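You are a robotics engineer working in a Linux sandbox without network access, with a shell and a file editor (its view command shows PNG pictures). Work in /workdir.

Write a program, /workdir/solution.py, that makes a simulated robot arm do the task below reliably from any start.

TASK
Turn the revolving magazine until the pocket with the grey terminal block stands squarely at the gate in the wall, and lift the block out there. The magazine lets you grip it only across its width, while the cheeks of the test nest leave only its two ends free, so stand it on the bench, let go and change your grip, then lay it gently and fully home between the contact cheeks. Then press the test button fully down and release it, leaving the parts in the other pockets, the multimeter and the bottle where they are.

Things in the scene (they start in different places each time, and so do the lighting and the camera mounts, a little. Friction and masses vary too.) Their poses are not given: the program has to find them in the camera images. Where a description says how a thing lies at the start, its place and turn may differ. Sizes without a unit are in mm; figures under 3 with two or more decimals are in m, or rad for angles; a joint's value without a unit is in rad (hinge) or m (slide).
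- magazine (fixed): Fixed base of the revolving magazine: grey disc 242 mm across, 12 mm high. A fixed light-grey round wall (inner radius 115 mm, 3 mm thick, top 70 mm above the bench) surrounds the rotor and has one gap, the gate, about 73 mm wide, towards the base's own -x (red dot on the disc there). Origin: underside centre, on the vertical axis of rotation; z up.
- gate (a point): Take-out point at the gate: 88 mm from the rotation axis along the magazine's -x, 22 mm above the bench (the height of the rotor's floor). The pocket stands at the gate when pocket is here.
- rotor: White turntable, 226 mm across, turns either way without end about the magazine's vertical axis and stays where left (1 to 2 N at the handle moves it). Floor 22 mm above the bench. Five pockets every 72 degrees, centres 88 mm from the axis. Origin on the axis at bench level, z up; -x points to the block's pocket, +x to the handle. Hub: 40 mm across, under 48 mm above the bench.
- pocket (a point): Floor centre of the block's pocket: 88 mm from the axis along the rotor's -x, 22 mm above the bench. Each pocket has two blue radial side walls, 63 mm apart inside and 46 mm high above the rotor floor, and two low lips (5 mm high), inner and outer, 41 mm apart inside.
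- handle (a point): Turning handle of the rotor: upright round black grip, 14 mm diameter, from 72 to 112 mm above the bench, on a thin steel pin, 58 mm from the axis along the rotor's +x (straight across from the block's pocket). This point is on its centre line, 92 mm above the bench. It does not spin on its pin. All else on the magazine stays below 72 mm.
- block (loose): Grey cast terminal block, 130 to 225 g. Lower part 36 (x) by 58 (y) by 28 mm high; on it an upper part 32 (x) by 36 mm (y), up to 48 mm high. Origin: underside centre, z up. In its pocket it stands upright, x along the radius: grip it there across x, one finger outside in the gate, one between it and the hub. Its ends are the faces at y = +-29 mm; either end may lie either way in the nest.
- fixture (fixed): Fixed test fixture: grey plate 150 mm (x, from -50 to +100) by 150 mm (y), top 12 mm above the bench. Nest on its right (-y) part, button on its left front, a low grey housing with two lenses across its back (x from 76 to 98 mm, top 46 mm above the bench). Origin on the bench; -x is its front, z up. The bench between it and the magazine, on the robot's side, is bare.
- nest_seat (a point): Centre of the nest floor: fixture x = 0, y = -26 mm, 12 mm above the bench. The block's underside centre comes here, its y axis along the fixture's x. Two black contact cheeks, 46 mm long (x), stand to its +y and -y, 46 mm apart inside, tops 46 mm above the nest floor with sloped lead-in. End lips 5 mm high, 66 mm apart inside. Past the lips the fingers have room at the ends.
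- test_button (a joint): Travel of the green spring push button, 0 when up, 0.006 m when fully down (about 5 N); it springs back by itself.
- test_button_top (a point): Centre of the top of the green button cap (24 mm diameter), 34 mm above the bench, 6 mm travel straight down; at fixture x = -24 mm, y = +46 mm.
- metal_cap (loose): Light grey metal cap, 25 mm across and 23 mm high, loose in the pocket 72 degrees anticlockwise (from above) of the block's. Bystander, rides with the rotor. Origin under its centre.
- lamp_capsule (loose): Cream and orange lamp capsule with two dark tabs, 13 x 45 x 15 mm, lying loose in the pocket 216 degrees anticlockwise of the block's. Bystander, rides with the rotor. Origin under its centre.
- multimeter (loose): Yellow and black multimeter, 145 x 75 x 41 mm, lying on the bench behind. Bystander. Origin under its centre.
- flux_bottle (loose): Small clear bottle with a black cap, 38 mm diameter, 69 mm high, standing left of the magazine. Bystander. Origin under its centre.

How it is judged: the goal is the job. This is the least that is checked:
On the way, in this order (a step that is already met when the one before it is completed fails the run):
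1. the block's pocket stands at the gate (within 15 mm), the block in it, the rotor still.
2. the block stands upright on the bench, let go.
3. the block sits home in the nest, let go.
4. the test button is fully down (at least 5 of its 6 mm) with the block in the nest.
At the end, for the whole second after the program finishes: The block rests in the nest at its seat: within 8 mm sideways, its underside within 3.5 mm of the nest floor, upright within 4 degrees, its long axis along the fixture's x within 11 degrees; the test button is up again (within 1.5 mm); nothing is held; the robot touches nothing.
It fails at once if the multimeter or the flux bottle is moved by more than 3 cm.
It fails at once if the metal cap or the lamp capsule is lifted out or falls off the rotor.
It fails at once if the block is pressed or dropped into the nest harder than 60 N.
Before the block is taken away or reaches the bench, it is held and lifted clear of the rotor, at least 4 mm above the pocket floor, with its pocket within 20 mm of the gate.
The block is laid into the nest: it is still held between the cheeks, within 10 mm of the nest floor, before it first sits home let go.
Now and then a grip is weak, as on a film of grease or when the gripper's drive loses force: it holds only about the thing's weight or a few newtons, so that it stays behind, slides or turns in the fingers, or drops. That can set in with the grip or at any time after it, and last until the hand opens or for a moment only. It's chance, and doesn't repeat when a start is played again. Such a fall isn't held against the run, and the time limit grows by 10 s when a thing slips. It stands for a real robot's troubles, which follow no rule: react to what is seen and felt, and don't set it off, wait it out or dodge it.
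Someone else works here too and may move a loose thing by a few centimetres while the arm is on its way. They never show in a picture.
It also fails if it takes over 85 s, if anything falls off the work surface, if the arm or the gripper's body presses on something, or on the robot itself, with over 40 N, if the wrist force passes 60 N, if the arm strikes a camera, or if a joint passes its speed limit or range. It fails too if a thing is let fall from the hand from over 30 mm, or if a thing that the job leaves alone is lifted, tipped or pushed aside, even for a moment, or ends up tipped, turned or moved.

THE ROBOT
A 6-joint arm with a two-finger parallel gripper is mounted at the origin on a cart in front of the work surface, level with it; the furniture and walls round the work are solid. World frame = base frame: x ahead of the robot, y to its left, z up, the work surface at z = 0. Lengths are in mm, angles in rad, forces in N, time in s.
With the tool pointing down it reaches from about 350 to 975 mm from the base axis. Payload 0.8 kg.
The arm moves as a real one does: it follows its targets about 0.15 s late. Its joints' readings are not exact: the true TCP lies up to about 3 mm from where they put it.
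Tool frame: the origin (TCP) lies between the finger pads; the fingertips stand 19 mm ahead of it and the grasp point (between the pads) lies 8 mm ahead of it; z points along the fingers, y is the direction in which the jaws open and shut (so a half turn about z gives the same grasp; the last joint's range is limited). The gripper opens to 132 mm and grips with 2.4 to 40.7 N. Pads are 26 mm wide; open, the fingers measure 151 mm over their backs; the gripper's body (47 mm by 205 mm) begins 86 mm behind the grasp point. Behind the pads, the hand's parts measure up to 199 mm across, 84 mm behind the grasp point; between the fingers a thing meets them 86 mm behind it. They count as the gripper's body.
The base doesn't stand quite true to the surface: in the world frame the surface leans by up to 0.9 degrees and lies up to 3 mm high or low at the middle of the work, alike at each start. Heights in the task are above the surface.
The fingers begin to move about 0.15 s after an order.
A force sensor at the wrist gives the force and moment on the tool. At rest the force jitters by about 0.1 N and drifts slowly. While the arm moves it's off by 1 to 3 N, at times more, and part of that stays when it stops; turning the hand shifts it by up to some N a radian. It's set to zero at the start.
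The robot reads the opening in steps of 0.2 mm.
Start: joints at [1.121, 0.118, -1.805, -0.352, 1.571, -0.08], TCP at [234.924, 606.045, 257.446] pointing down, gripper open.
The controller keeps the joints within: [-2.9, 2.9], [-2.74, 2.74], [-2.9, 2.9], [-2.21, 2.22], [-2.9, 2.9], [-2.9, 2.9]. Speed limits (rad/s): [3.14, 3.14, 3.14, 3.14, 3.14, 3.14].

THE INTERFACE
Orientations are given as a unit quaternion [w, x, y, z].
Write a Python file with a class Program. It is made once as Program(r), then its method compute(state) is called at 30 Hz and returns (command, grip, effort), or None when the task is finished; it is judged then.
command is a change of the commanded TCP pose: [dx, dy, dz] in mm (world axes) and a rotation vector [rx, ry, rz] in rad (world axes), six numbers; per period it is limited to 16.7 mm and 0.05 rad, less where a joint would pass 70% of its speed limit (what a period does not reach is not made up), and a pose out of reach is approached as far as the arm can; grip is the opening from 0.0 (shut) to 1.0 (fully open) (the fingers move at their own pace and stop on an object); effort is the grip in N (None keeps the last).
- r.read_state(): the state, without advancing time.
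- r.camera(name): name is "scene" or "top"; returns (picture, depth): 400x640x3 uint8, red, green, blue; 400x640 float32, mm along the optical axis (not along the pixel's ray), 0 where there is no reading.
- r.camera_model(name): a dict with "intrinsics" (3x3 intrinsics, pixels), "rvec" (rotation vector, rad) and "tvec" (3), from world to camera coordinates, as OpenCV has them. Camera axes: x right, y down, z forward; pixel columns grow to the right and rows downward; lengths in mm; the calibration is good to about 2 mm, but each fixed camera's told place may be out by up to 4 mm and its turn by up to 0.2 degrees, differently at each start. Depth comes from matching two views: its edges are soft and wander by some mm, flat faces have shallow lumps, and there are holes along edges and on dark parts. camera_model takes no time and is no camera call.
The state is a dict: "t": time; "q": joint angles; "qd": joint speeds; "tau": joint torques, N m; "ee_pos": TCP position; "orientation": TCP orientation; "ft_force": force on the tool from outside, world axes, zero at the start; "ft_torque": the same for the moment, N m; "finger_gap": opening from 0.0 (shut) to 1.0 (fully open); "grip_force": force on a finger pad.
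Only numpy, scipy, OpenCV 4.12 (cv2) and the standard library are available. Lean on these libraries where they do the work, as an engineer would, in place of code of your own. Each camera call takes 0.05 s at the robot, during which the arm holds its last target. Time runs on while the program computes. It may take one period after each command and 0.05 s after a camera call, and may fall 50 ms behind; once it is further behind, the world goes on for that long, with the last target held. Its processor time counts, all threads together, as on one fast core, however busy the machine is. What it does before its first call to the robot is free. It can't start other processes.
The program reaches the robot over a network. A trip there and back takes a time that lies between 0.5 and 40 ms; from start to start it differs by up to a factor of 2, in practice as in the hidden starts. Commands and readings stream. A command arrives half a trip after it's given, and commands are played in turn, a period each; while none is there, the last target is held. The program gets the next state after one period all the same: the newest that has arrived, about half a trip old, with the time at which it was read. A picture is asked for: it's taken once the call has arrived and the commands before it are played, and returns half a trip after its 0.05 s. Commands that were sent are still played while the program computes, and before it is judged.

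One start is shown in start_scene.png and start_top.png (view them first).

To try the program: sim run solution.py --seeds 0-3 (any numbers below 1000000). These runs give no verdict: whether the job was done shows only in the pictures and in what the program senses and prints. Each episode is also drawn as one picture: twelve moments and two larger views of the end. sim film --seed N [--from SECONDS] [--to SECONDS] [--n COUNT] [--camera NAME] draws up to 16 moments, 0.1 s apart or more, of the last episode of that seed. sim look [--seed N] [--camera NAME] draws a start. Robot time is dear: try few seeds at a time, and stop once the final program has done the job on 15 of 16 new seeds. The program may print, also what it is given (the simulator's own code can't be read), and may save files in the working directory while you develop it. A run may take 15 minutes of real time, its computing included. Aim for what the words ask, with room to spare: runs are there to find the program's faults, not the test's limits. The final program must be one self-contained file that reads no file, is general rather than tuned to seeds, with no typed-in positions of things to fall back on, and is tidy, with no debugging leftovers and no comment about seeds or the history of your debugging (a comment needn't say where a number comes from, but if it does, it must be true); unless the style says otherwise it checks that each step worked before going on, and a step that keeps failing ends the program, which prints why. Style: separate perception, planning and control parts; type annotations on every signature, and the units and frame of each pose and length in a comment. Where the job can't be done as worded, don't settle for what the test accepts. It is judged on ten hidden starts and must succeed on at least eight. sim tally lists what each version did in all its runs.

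View /workdir/start_scene.png

View /workdir/start_top.png

```bash
cd /workdir; ls -la; sim --help; sim run --help; sim look --help; sim film --help; nproc; python3 -V
```

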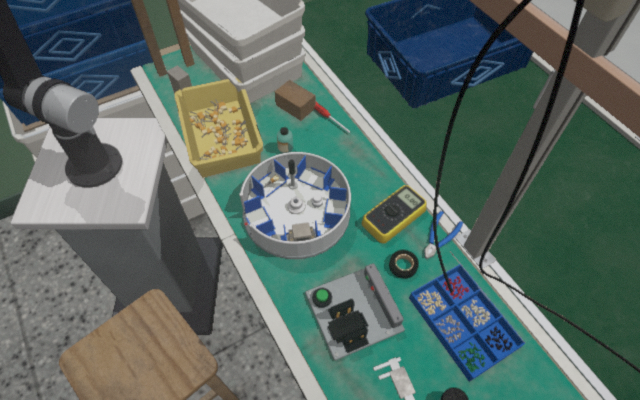

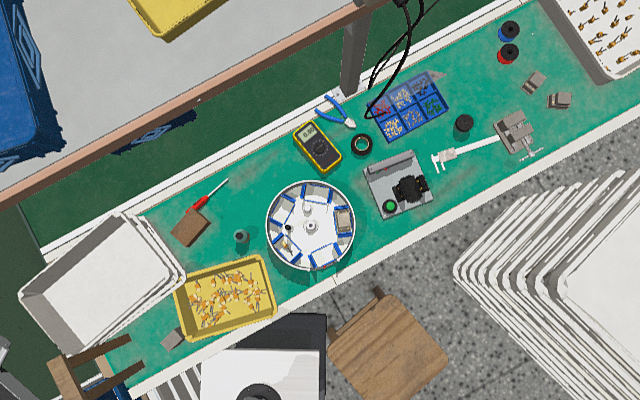

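```text
total 960
drwxr-xr-x  3 agent agent   4096 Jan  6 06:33 .
drwxr-xr-x 23 root  root    4096 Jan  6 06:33 ..
drwxr-xr-x  2 agent agent   4096 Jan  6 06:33 pics
-rw-r--r--  1 agent agent 439228 Jan  1  1970 start_scene.png
-rw-r--r--  1 agent agent 527432 Jan  1  1970 start_top.png
usage: sim [-h] {run,look,film,tally} ...

positional arguments:
  {run,look,film,tally}

options:
  -h, --help            show this help message and exit
usage: sim run [-h] [--seeds SEEDS] [--film] program

positional arguments:
  program

options:
  -h, --help     show this help message and exit
  --seeds SEEDS
  --film
usage: sim look [-h] [--seed SEED] [--camera CAMERA]

options:
  -h, --help       show this help message and exit
  --seed SEED
  --camera CAMERA
usage: sim film [-h] [--seed SEED] [--from START] [--to STOP] [--n N]
                [--camera CAMERA]

options:
  -h, --help       show this help message and exit
  --seed SEED
  --from START
  --to STOP
  --n N
  --camera CAMERA
4
Python 3.13.15
```

```bash
cd /workdir; mkdir -p data; cat > grab.py <<'E'
import numpy as np, pickle, time, os
class Program:
    def __init__(s, r):
        s.r=r
        d={'state':r.read_state()}
        for n in ('top','scene'):
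            d[n+'_m']=r.camera_model(n)
            d[n]=[r.camera(n) for _ in range(4)]
        d['state2']=r.read_state()
        k=len(os.listdir('data'))
        pickle.dump(d,open(f'data/g{time.time_ns()}.pkl','wb'))
        print(d['state'],d['state2']['t'],d['top_m'],d['scene_m'])
    def compute(s,st): return None
E
time sim run grab.py --seeds 0-7; ls data pics; python3 -c "import matplotlib"
```

```text
seed 0: ran (1.82 s)
  peaks (forces smoothed over 0.04 s; joint_speed as a share of its limit): {'wrist_N': 0.62, 'joint_speed': 0.01}
  printed:
    {'t': 0.0, 'q': array([ 1.12280301,  0.12565714, -1.80564191, -0.3369213 ,  1.57195441,
           -0.07999385]), 'qd': array([ 0.00029695, -0.00996967,  0.02850105, -0.03889404,  0.00085401,
           -0.00165554]), 'tau': array([-1.07535577e-02, -1.20753628e+01,  1.42108272e+01, -1.79509698e+00,
           -6.51039091e-03,  1.39079388e-02]), 'ee_pos': array([232.3433219 , 603.63956863, 249.51872066]), 'orientation': array([ 0.00537073,  0.8244916 ,  0.56575105, -0.01051212]), 'ft_force': array([0., 0., 0.]), 'ft_torque': array([-4.01364811e-05, -5.64733112e-04,  3.41612933e-04]), 'grip_force': 0.0, 'finger_gap': 0.9996070726915519} 0.5167 {'intrinsics': array([[511.5121654 ,   0.        , 317.41261572],
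           [  0.        , 511.5121654 , 203.00482743],
           [  0.        ,   0.        ,   1.        ]]), 'rvec': array([ 2.17842735, -2.16884239,  0.11384134]), 'tvec': array([-142.93173278,  567.54571839, 1339.76348834])} {'intrinsics': array([[481.69204798,   0.        , 323.30622016],
           [  0.        , 481.69204798, 205.80183909],
           [  0.        ,   0.        ,   1.        ]]), 'rvec': array([ 2.54800342, -0.03098661, -0.02026085]), 'tvec': array([-536.17273171,  -79.19252421, 1166.94365301])}
seed 1: ran (1.84 s)
  peaks (forces smoothed over 0.04 s; joint_speed as a share of its limit): {'wrist_N': 0.62, 'joint_speed': 0.01}
  printed:
    {'t': 0.0, 'q': array([ 1.1228045 ,  0.1256585 , -1.80564398, -0.33692278,  1.57195483,
           -0.07998993]), 'qd': array([-0.00092553, -0.00910791,  0.02876178, -0.03823188,  0.00425577,
           -0.00011306]), 'tau': array([-3.21064492e-03, -1.21209747e+01,  1.42280427e+01, -1.78993138e+00,
            3.19266137e-02,  3.23860121e-02]), 'ee_pos': array([232.34216902, 603.63958298, 249.51685281]), 'orientation': array([ 0.00537107,  0.82449229,  0.56575003, -0.01051306]), 'ft_force': array([0., 0., 0.]), 'ft_torque': array([0.00654558, 0.00436347, 0.00246645]), 'grip_force': 0.0, 'finger_gap': 0.9996070726915519} 0.5333 {'intrinsics': array([[511.5121654 ,   0.        , 317.41261572],
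           [  0.        , 511.5121654 , 203.00482743],
           [  0.        ,   0.        ,   1.        ]]), 'rvec': array([ 2.16839595, -2.20979032,  0.0935626 ]), 'tvec': array([-150.44491785,  539.68341732, 1349.3685507 ])} {'intrinsics': array([[481.69204798,   0.        , 323.30622016],
           [  0.        , 481.69204798, 205.80183909],
           [  0.        ,   0.        ,   1.        ]]), 'rvec': array([ 2.54773272, -0.04754146,  0.00899593]), 'tvec': array([-579.82348911,  -57.89327574, 1146.88576885])}
seed 2: ran (1.83 s)
  peaks (forces smoothed over 0.04 s; joint_speed as a share of its limit): {'wrist_N': 0.62, 'joint_speed': 0.01}
  printed:
    {'t': 0.0, 'q': array([ 1.12280649,  0.12565855, -1.80564302, -0.33692144,  1.57195321,
           -0.07998874]), 'qd': array([-0.00114598, -0.01021163,  0.03139553, -0.03752048,  0.00339919,
           -0.00295541]), 'tau': array([-1.06286014e-02, -1.21516356e+01,  1.42094678e+01, -1.79579040e+00,
           -3.35419720e-03, -2.50611426e-02]), 'ee_pos': array([232.34130528, 603.63996634, 249.51717371]), 'orientation': array([ 0.00537189,  0.82449205,  0.56575037, -0.01051284]), 'ft_force': array([0., 0., 0.]), 'ft_torque': array([-0.00010048,  0.00095093,  0.00071709]), 'grip_force': 0.0, 'finger_gap': 0.9996070726915519} 0.525 {'intrinsics': array([[511.5121654 ,   0.        , 317.41261572],
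           [  0.        , 511.5121654 , 203.00482743],
           [  0.        ,   0.        ,   1.        ]]), 'rvec': array([ 2.14142581, -2.20460702,  0.10333913]), 'tvec': array([-136.98649561,  555.95840662, 1367.63310794])} {'intrinsics': array([[481.69204798,   0.        , 323.30622016],
           [  0.        , 481.69204798, 205.80183909],
           [  0.        ,   0.        ,   1.        ]]), 'rvec': array([ 2.55783866, -0.01326043,  0.00542889]), 'tvec': array([-547.62135576,  -96.00123239, 1168.01238847])}
seed 3: ran (1.82 s)
  peaks (forces smoothed over 0.04 s; joint_speed as a share of its limit): {'wrist_N': 0.62, 'joint_speed': 0.01}
  printed:
    {'t': 0.0, 'q': array([ 1.12280505,  0.12565828, -1.8056445 , -0.33692161,  1.57195682,
           -0.07999071]), 'qd': array([-0.00143711, -0.00853627,  0.03046483, -0.03716858,  0.0019788 ,
           -0.00254027]), 'tau': array([-3.97411751e-02, -1.22031489e+01,  1.42016316e+01, -1.75676682e+00,
            1.30597309e-02, -4.99360178e-03]), 'ee_pos': array([232.34124991, 603.63947959, 249.51649696]), 'orientation': array([ 0.00537057,  0.82449191,  0.56575057, -0.0105142 ]), 'ft_force': array([0., 0., 0.]), 'ft_torque': array([-0.00515297,  0.0008071 ,  0.00392824]), 'grip_force': 0.0, 'finger_gap': 0.9996070726915519} 0.5167 {'intrinsics': array([[511.5121654 ,   0.        , 317.41261572],
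           [  0.        , 511.5121654 , 203.00482743],
           [  0.        ,   0.        ,   1.        ]]), 'rvec': array([ 2.16603153, -2.193468  ,  0.08901489]), 'tvec': array([-144.88398995,  550.93373832, 1368.88425383])} {'intrinsics': array([[481.69204798,   0.        , 323.30622016],
           [  0.        , 481.69204798, 205.80183909],
           [  0.        ,   0.        ,   1.        ]]), 'rvec': array([2.54126883, 0.0265524 , 0.00730877]), 'tvec': array([-545.50103217,  -80.96032584, 1170.51564746])}
seed 4: ran (1.83 s)
  peaks (forces smoothed over 0.04 s; joint_speed as a share of its limit): {'wrist_N': 0.62, 'joint_speed': 0.01}
  printed:
    {'t': 0.0, 'q': array([ 1.12280484,  0.12565856, -1.80564344, -0.33692042,  1.57195514,
           -0.07999081]), 'qd': array([-0.00078026, -0.00900092,  0.02976854, -0.03894739,  0.0015121 ,
           -0.00123503]), 'tau': array([ -0.01669471, -12.17862378,  14.20147579,  -1.78199661,
            -0.03446146,  -0.01903973]), 'ee_pos': array([232.34176715, 603.63941877, 249.5167586 ]), 'orientation': array([ 0.0053714 ,  0.82449193,  0.56575053, -0.01051396]), 'ft_force': array([0., 0., 0.]), 'ft_torque': array([ 0.0009141 , -0.00170966,  0.00800039]), 'grip_force': 0.0, 'finger_gap': 0.9996070726915519} 0.525 {'intrinsics': array([[511.5121654 ,   0.        , 317.41261572],
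           [  0.        , 511.5121654 , 203.00482743],
           [  0.        ,   0.        ,   1.        ]]), 'rvec': array([ 2.14115918, -2.20857497,  0.12238236]), 'tvec': array([-145.52138524,  578.97384571, 1331.64376704])} {'intrinsics': array([[481.69204798,   0.        , 323.30622016],
           [  0.        , 481.69204798, 205.80183909],
           [  0.        ,   0.        ,   1.        ]]), 'rvec': array([ 2.57829524e+00, -1.77878863e-02,  2.34947645e-03]), 'tvec': array([-561.98353517,  -91.14559485, 1165.85876675])}
seed 5: ran (1.81 s)
  peaks (forces smoothed over 0.04 s; joint_speed as a share of its limit): {'wrist_N': 0.62, 'joint_speed': 0.01}
  printed:
    {'t': 0.0, 'q': array([ 1.12280516,  0.12565699, -1.80564383, -0.33692387,  1.57195542,
           -0.07999268]), 'qd': array([-0.00010669, -0.00755384,  0.02940952, -0.03973612,  0.00287286,
           -0.00168334]), 'tau': array([-1.32541225e-02, -1.22423745e+01,  1.41666362e+01, -1.76596463e+00,
           -4.37971502e-02,  1.61883973e-02]), 'ee_pos': array([232.34175083, 603.63999938, 249.51808672]), 'orientation': array([ 0.00537011,  0.82449133,  0.56575145, -0.01051202]), 'ft_force': array([0., 0., 0.]), 'ft_torque': array([-0.00769951, -0.002708  , -0.00065688]), 'grip_force': 0.0, 'finger_gap': 0.9996070726915519} 0.5 {'intrinsics': array([[511.5121654 ,   0.        , 317.41261572],
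           [  0.        , 511.5121654 , 203.00482743],
           [  0.        ,   0.        ,   1.        ]]), 'rvec': array([ 2.1504423 , -2.1897746 ,  0.12309992]), 'tvec': array([-145.94175075,  561.44336137, 1361.40380488])} {'intrinsics': array([[481.69204798,   0.        , 323.30622016],
           [  0.        , 481.69204798, 205.80183909],
           [  0.        ,   0.        ,   1.        ]]), 'rvec': array([ 2.54002427, -0.08294222,  0.00891227]), 'tvec': array([-579.91440677,  -29.89703658, 1136.07464277])}
seed 6: ran (1.86 s)
  peaks (forces smoothed over 0.04 s; joint_speed as a share of its limit): {'wrist_N': 0.62, 'joint_speed': 0.01}
  printed:
    {'t': 0.0, 'q': array([ 1.12280288,  0.12565675, -1.80564388, -0.33692225,  1.57195272,
           -0.079989  ]), 'qd': array([-0.00154272, -0.00789539,  0.0304016 , -0.03908697,  0.00176169,
           -0.00110315]), 'tau': array([ -0.02751084, -12.18229504,  14.20716644,  -1.74940016,
             0.02993483,   0.0155483 ]), 'ee_pos': array([232.34348185, 603.63887571, 249.51795611]), 'orientation': array([ 0.00537165,  0.82449301,  0.56574899, -0.01051197]), 'ft_force': array([0., 0., 0.]), 'ft_torque': array([ 0.00095233, -0.00515263,  0.00355293]), 'grip_force': 0.0, 'finger_gap': 0.9996070726915519} 0.55 {'intrinsics': array([[511.5121654 ,   0.        , 317.41261572],
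           [  0.        , 511.5121654 , 203.00482743],
           [  0.        ,   0.        ,   1.        ]]), 'rvec': array([ 2.19925092, -2.14908118,  0.09941952]), 'tvec': array([-174.7274574 ,  543.75964424, 1369.49058315])} {'intrinsics': array([[481.69204798,   0.        , 323.30622016],
           [  0.        , 481.69204798, 205.80183909],
           [  0.        ,   0.        ,   1.        ]]), 'rvec': array([ 2.5613908 , -0.04055461, -0.00779354]), 'tvec': array([-565.83377172,  -55.95361796, 1166.54558671])}
seed 7: ran (1.8 s)
  peaks (forces smoothed over 0.04 s; joint_speed as a share of its limit): {'wrist_N': 0.62, 'joint_speed': 0.01}
  printed:
    {'t': 0.0, 'q': array([ 1.12280342,  0.12565861, -1.8056442 , -0.33692444,  1.57195515,
           -0.0799922 ]), 'qd': array([-0.00129199, -0.00935276,  0.03036477, -0.0379991 ,  0.00379387,
           -0.00267739]), 'tau': array([ -0.0175979 , -12.14307814,  14.17897336,  -1.71622805,
            -0.03000665,  -0.04837838]), 'ee_pos': array([232.34287669, 603.6396159 , 249.51691084]), 'orientation': array([ 0.00537058,  0.82449196,  0.56575053, -0.01051257]), 'ft_force': array([0., 0., 0.]), 'ft_torque': array([ 0.00607199, -0.00211644, -0.00560629]), 'grip_force': 0.0, 'finger_gap': 0.9996070726915519} 0.5 {'intrinsics': array([[511.5121654 ,   0.        , 317.41261572],
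           [  0.        , 511.5121654 , 203.00482743],
           [  0.        ,   0.        ,   1.        ]]), 'rvec': array([ 2.17882385, -2.21247254,  0.12099581]), 'tvec': array([-168.69700294,  547.5743105 , 1339.60541991])} {'intrinsics': array([[481.69204798,   0.        , 323.30622016],
           [  0.        , 481.69204798, 205.80183909],
           [  0.        ,   0.        ,   1.        ]]), 'rvec': array([ 2.5388525 , -0.10090761,  0.01501925]), 'tvec': array([-572.06541216,  -43.31910635, 1140.84817206])}
8 run
data:
g1799217240802852600.pkl
g1799217240841655938.pkl
g1799217240907613089.pkl
g1799217240949060696.pkl
g1799217253162062428.pkl
g1799217253180002860.pkl
g1799217253279458868.pkl
g1799217254523187104.pkl

pics:

real	0m25.832s
user	0m0.031s
sys	0m0.000s
Traceback (most recent call last):
  File "<string>", line 1, in <module>
    import matplotlib
ModuleNotFoundError: No module named 'matplotlib'
```

```bash
cd /workdir; cat > viz.py <<'E'
import numpy as np, pickle, glob, cv2
def load(): 
    D=[pickle.load(open(f,'rb')) for f in sorted(glob.glob('data/g*.pkl'))]
    return D
def cloud(dep,m):
    K=m['intrinsics'];R=cv2.Rodrigues(np.array(m['rvec'],float))[0];t=np.array(m['tvec']).ravel()
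    v,u=np.mgrid[:400,:640]
    P=np.stack([(u-K[0,2])/K[0,0]*dep,(v-K[1,2])/K[1,1]*dep,dep],-1)
    return (P-t)@R
E
cat > v1.py <<'E'
from viz import *
D=load()
rows=[]
for d in D:
    for n in ('top','scene'):
        m=d[n+'_m'];R=cv2.Rodrigues(m['rvec'])[0];print(n,(-R.T@m['tvec']).round(0),end=' ')
    print()
for n,(x0,x1,y0,y1) in (('top',(240,460,120,300)),('scene',(210,430,130,380))):
    d=D[0]
    im=np.mean([a for a,b in d[n]],0).astype(np.uint8)
    dep=d[n][0][1];P=cloud(dep,d[n+'_m'])
    z=cv2.applyColorMap(np.clip((P[...,2]+10)*2,0,255).astype(np.uint8),cv2.COLORMAP_TURBO);z[dep==0]=0
    a=cv2.resize(im[y0:y1,x0:x1,::-1],None,fx=4,fy=4,interpolation=cv2.INTER_CUBIC);b=cv2.resize(z[y0:y1,x0:x1],None,fx=4,fy=4,interpolation=0)
    cv2.imwrite(f'pics/{n}.png',np.hstack([a,b]))
    ds=np.array([b for a,b in d[n]]);ok=(ds>0).all(0)
    print(np.median(ds.std(0)[y0:y1,x0:x1][ok[y0:y1,x0:x1]]), np.array([a for a,b in d[n]]).std(0).mean())
cv2.imwrite('pics/all.png',np.vstack([np.hstack([cv2.resize(d['top'][0][0][100:320,210:480,::-1],None,fx=1.8,fy=1.8,interpolation=cv2.INTER_CUBIC) for d in D[i:i+4]]) for i in (0,4)]))
E
python3 v1.py
```

View /workdir/pics/top.png

View /workdir/pics/scene.png

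View /workdir/pics/all.png

```text
top [ 436. -151. 1409.] scene [ 548. -718.  926.] 
top [ 436. -144. 1387.] scene [ 558. -710.  916.] 
top [ 433. -133. 1390.] scene [ 543. -728.  912.] 
top [ 420. -150. 1414.] scene [ 539. -730.  922.] 
top [ 411. -145. 1414.] scene [ 549. -701.  914.] 
top [ 420. -164. 1414.] scene [ 560. -701.  937.] 
top [ 437. -145. 1385.] scene [ 555. -707.  936.] 
top [ 437. -134. 1383.] scene [ 529. -723.  910.] 
2.7739677 1.893095972066223
1.8604807 1.5216800702295552
```

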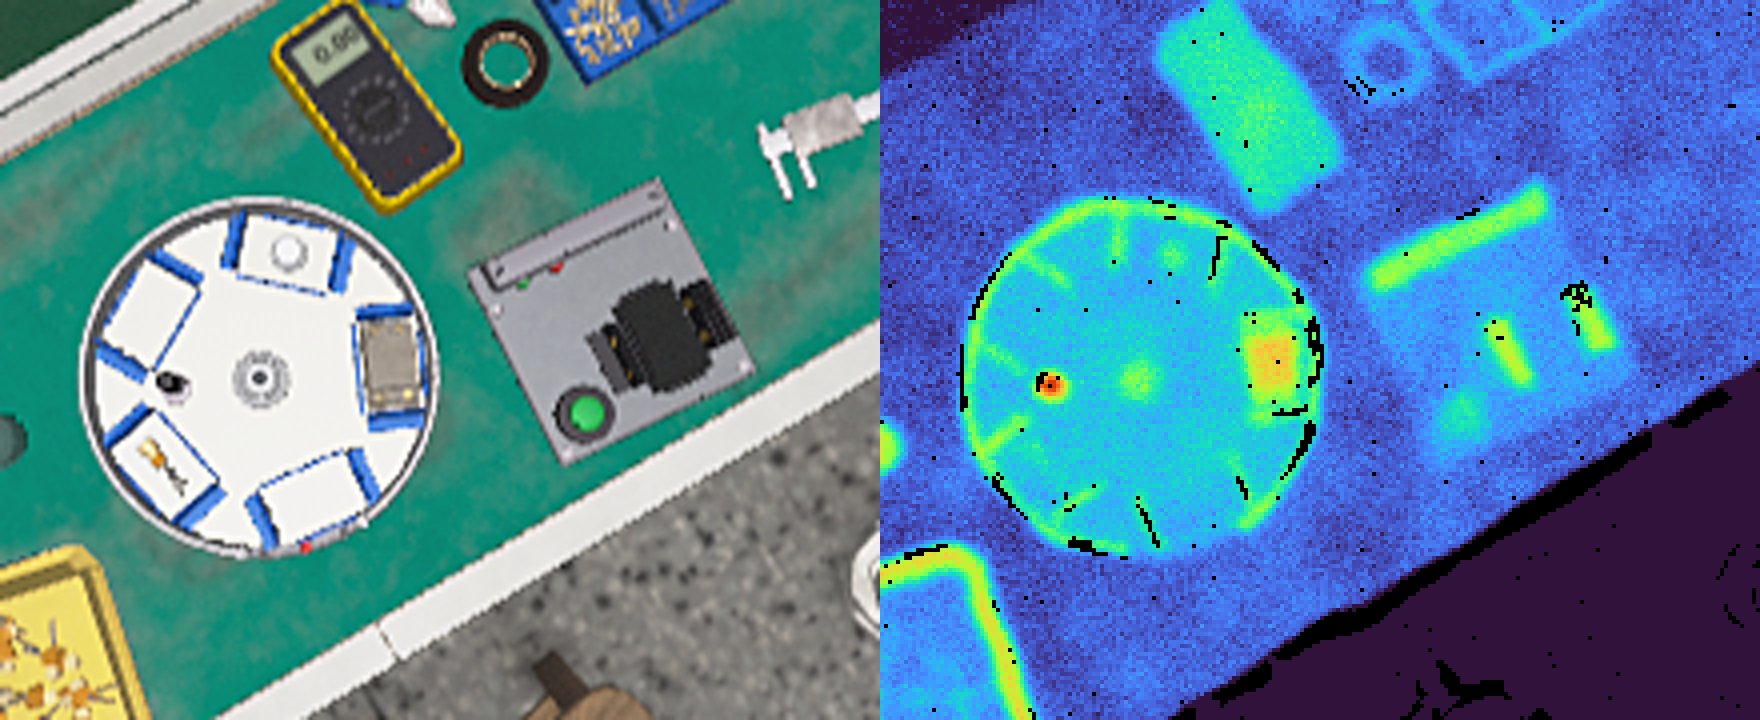

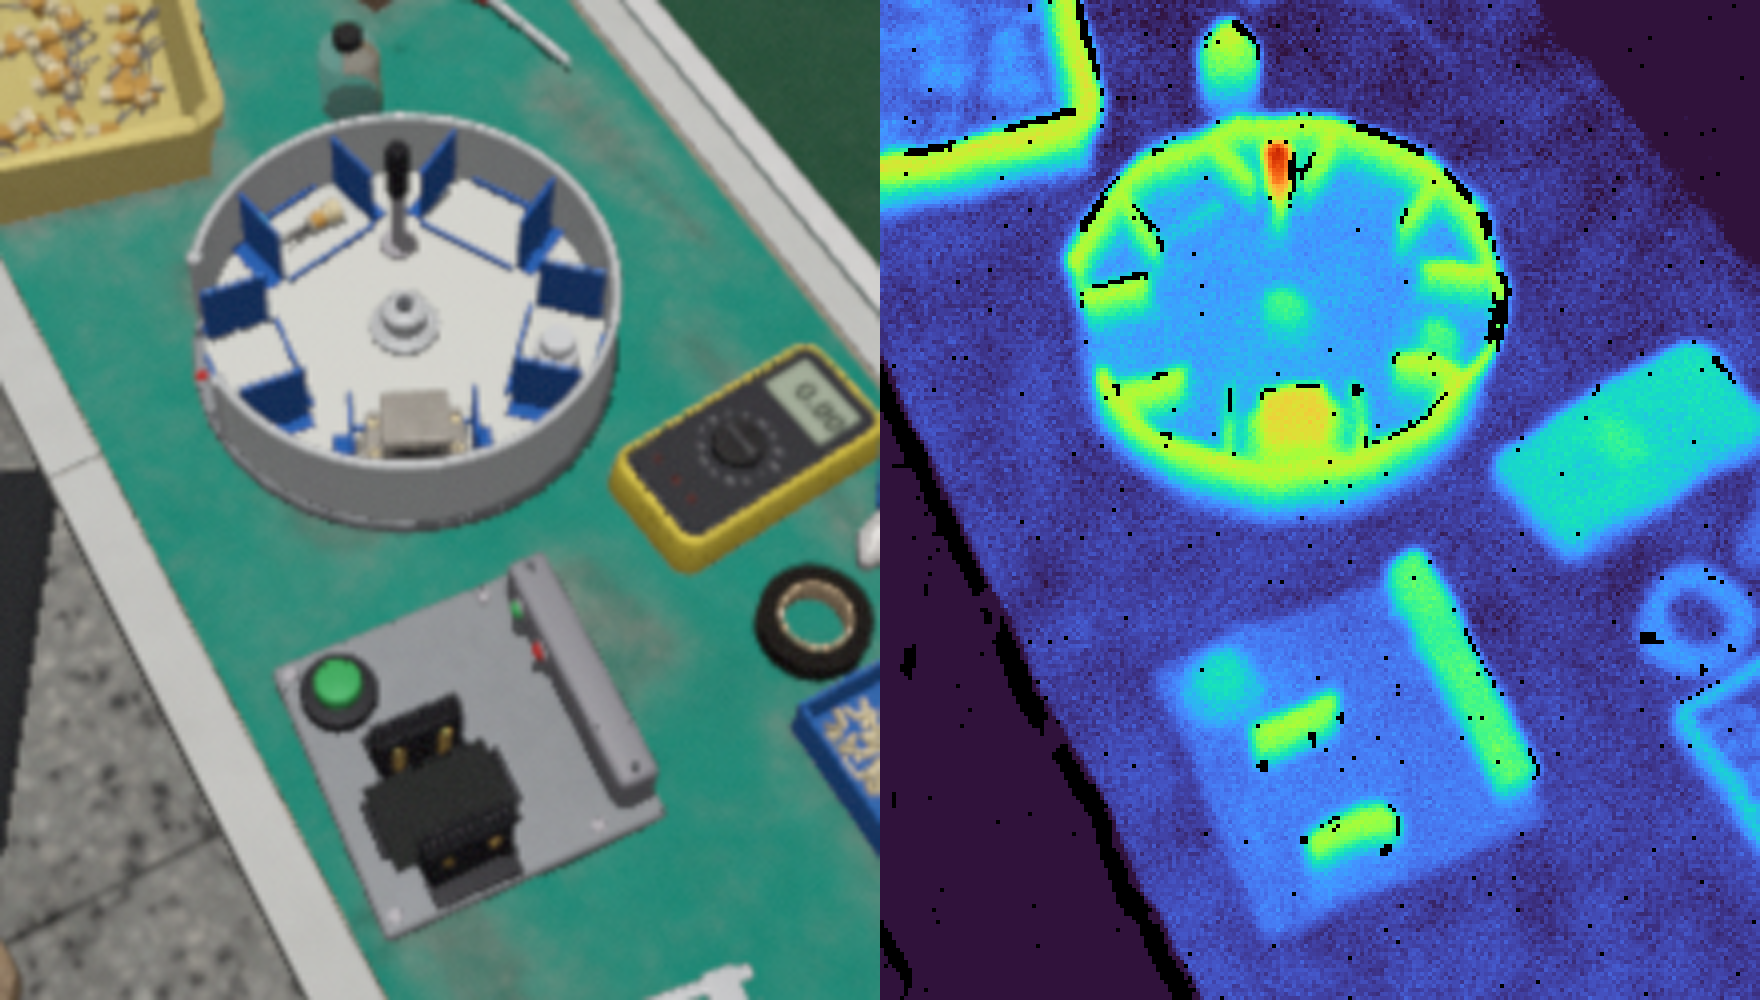

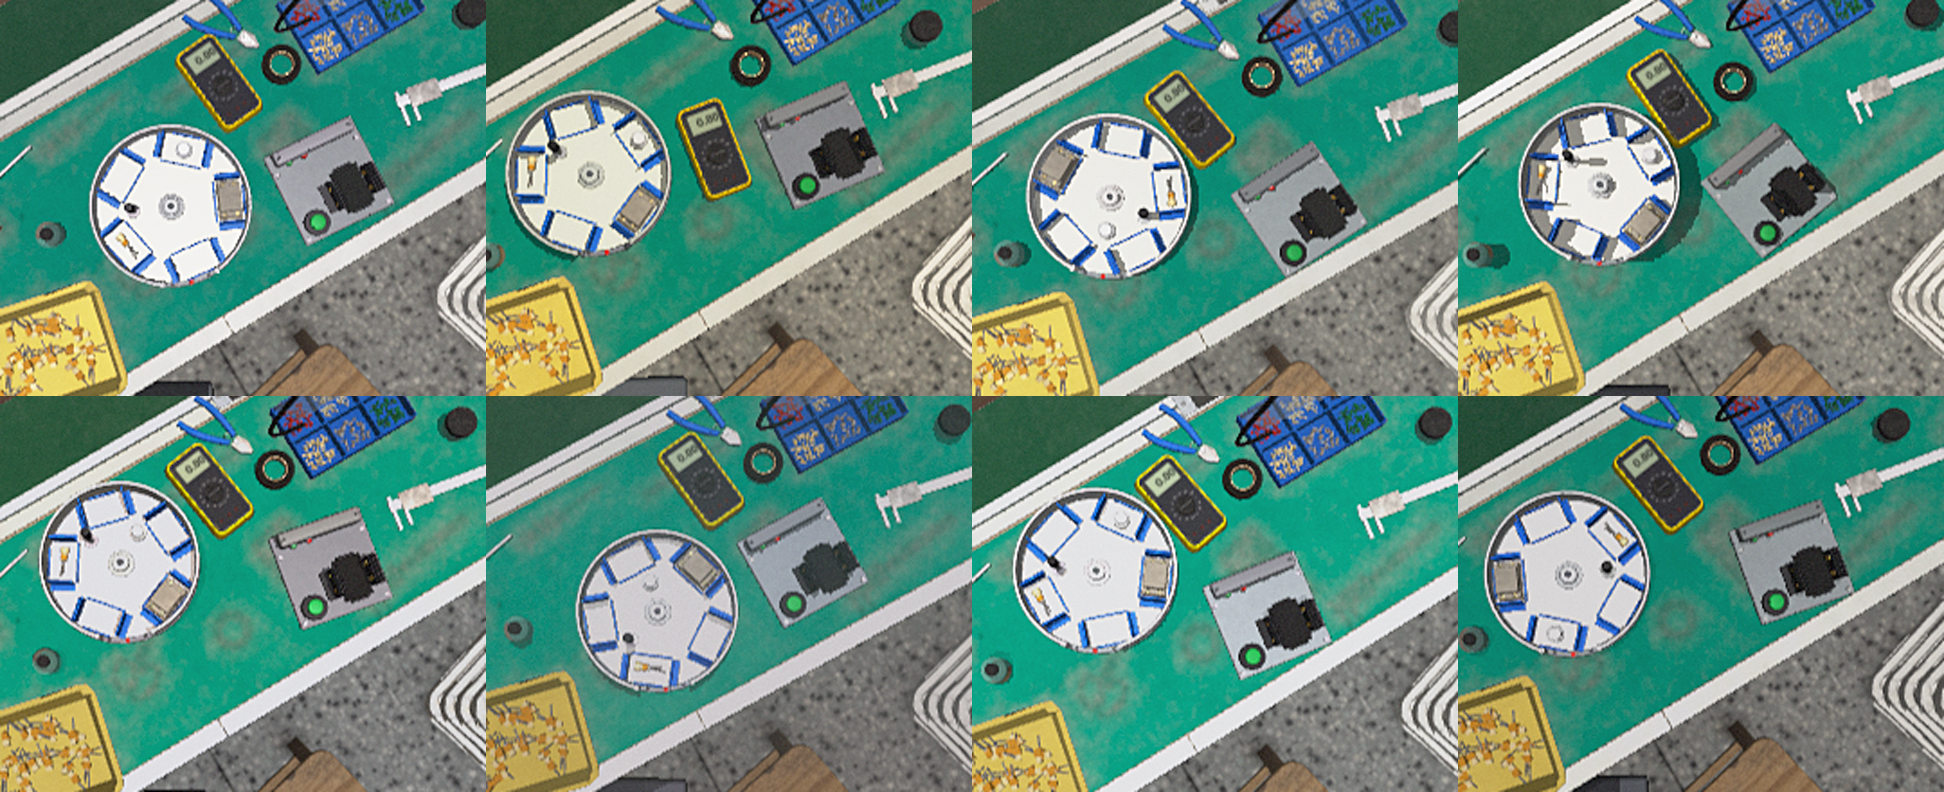

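```bash
cd /workdir; cat > v2.py <<'E'
from viz import *
D=load()
for d in D:
  for n in ('top','scene'):
    im=np.mean([a for a,b in d[n]],0);ds=np.array([b for a,b in d[n]]);ok=(ds>0).all(0);P=cloud(ds.mean(0),d[n+'_m'])
    g=ok&(im[...,1]-im[...,0]>40)&(abs(P[...,2])<20)&(np.hypot(P[...,0]-560,P[...,1]+120)<450)
    Q=P[g];A=np.c_[Q[:,0]-550,Q[:,1]+120,np.ones(len(Q))];w=np.ones(len(Q),bool)
    for i in range(4):
        c=np.linalg.lstsq(A[w],Q[w,2],rcond=None)[0];r=Q[:,2]-A@c;w=abs(r)<2.5*r[w].std()
    print(n,np.degrees(c[:2]).round(2),c[2].round(1),r[w].std().round(1),len(Q),end=' | ')
  print()
E
python3 v2.py
cat > ex1.py <<'E'
import numpy as np, pickle, time
from scipy.spatial.transform import Rotation as Ro
def down(y): return Ro.from_euler('z',y)*Ro.from_euler('x',np.pi)
class Program:
    def __init__(s,r):
        s.r=r;s.log=[];s.pics=[];s.g=s.run();s.grip=1.0
    def compute(s,st):
        s.st=st
        try: c=next(s.g)
        except StopIteration:
            pickle.dump((s.log,s.pics,{n:s.r.camera_model(n) for n in('top','scene')}),open('data/ex1.pkl','wb'));return None
        s.log.append((st,s.p.copy(),s.grip));return c,s.grip,20.
    def wait(s,T):
        for i in range(int(T*30)): yield np.zeros(6)
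    def move(s,p,R,T):
        n=int(T*30);p0=s.p.copy();rv=(R*s.R.inv()).as_rotvec();u0=0
        for i in range(1,n+1):
            x=i/n;u=x**3*(10-15*x+6*x*x);d=np.r_[(p-p0),rv]*(u-u0);u0=u;s.p=s.p+d[:3];yield d
        s.R=R
    def look(s):
        s.pics.append((s.st,{n:s.r.camera(n) for n in('top','scene')}))
    def run(s):
        s.p=np.array([234.924,606.045,257.446]);s.R=down(1.201)
        yield from s.wait(1)
        yield from s.move(np.array([520,200,230.]),down(0.6),2.0)
        yield from s.move(np.array([500,-130,150.]),down(0.4),1.6)
        yield from s.wait(1.5);s.look()
        s.grip=0.1
        yield from s.wait(2);s.look()
        s.grip=0.5
        yield from s.move(np.array([500,-130,150.]),down(0.4-1.57),2.0)
        yield from s.wait(1.5);s.look()
        yield from s.move(np.array([500,-130,200.]),down(0.4-1.57),1.0)
        yield from s.wait(1.5)
E
sim run ex1.py --seeds 0; cat > v3.py <<'E'
from viz import *
np.set_printoptions(precision=2,suppress=True,linewidth=200)
log,pics,ms=pickle.load(open('data/ex1.pkl','rb'))
for st,p,g in log[::5]: print('%.2f'%st['t'],p,st['ee_pos']-p,st['ft_force'],st['ft_torque'],'%.1f %.1f'%(g*132,st['finger_gap']*132),st['q'][[0,5]])
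cv2.imwrite('pics/ex.png',np.vstack([np.hstack([cv2.resize(p[n][0][y:y+260,200:460,::-1],None,fx=2.4,fy=2.4,interpolation=cv2.INTER_CUBIC) for s,p in pics]) for n,y in(('top',120),('scene',60))]))
E
python3 v3.py; ls pics
```

View /workdir/pics/ex.png

```text
top [-0.26 -0.45] 3.1 2.3 23055 | scene [-0.07 -0.34] -2.8 1.3 25894 | 
top [-0.19 -0.16] -1.5 2.2 24275 | scene [-0.14 -0.04] 0.2 1.3 27471 | 
top [-0.29 -0.3 ] 2.6 2.4 24774 | scene [-0.29 -0.06] 6.4 1.3 26960 | 
top [-1.33 -0.82] 1.6 4.4 29219 | scene [-0.08 -0.01] 0.2 1.3 27597 | 
top [-1.43 -0.88] -0.8 4.0 28126 | scene [-1.04 -0.97] 0.7 3.1 32599 | 
top [-0.07 -0.37] 3.9 2.2 21968 | scene [-0.03 -0.2 ] 3.6 1.4 26883 | 
top [-1.61 -0.89] -0.0 3.7 31830 | scene [-0.26 -0.24] 3.9 1.3 28521 | 
top [-0.1  -0.23] 2.6 2.2 24357 | scene [-0.2  -0.16] 0.7 1.4 27530 | 
seed 0: stopped at 3.43 s: joint 5 passed its speed limit (3.43 s)
  peaks (forces smoothed over 0.04 s; joint_speed as a share of its limit): {'wrist_N': 23.64, 'joint_speed': 1.24}
seed 0 drawn, picture: /workdir/pics/film_9_0.png
1 run
all.png
film_9_0.png
scene.png
top.png
Traceback (most recent call last):
  File "/workdir/v3.py", line 3, in <module>
    log,pics,ms=pickle.load(open('data/ex1.pkl','rb'))
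                            ~~~~^^^^^^^^^^^^^^^^^^^^^
FileNotFoundError: [Errno 2] No such file or directory: 'data/ex1.pkl'
```

```text
The path /workdir/pics/ex.png does not exist. Please provide a valid path.
```

View /workdir/pics/film_9_0.png

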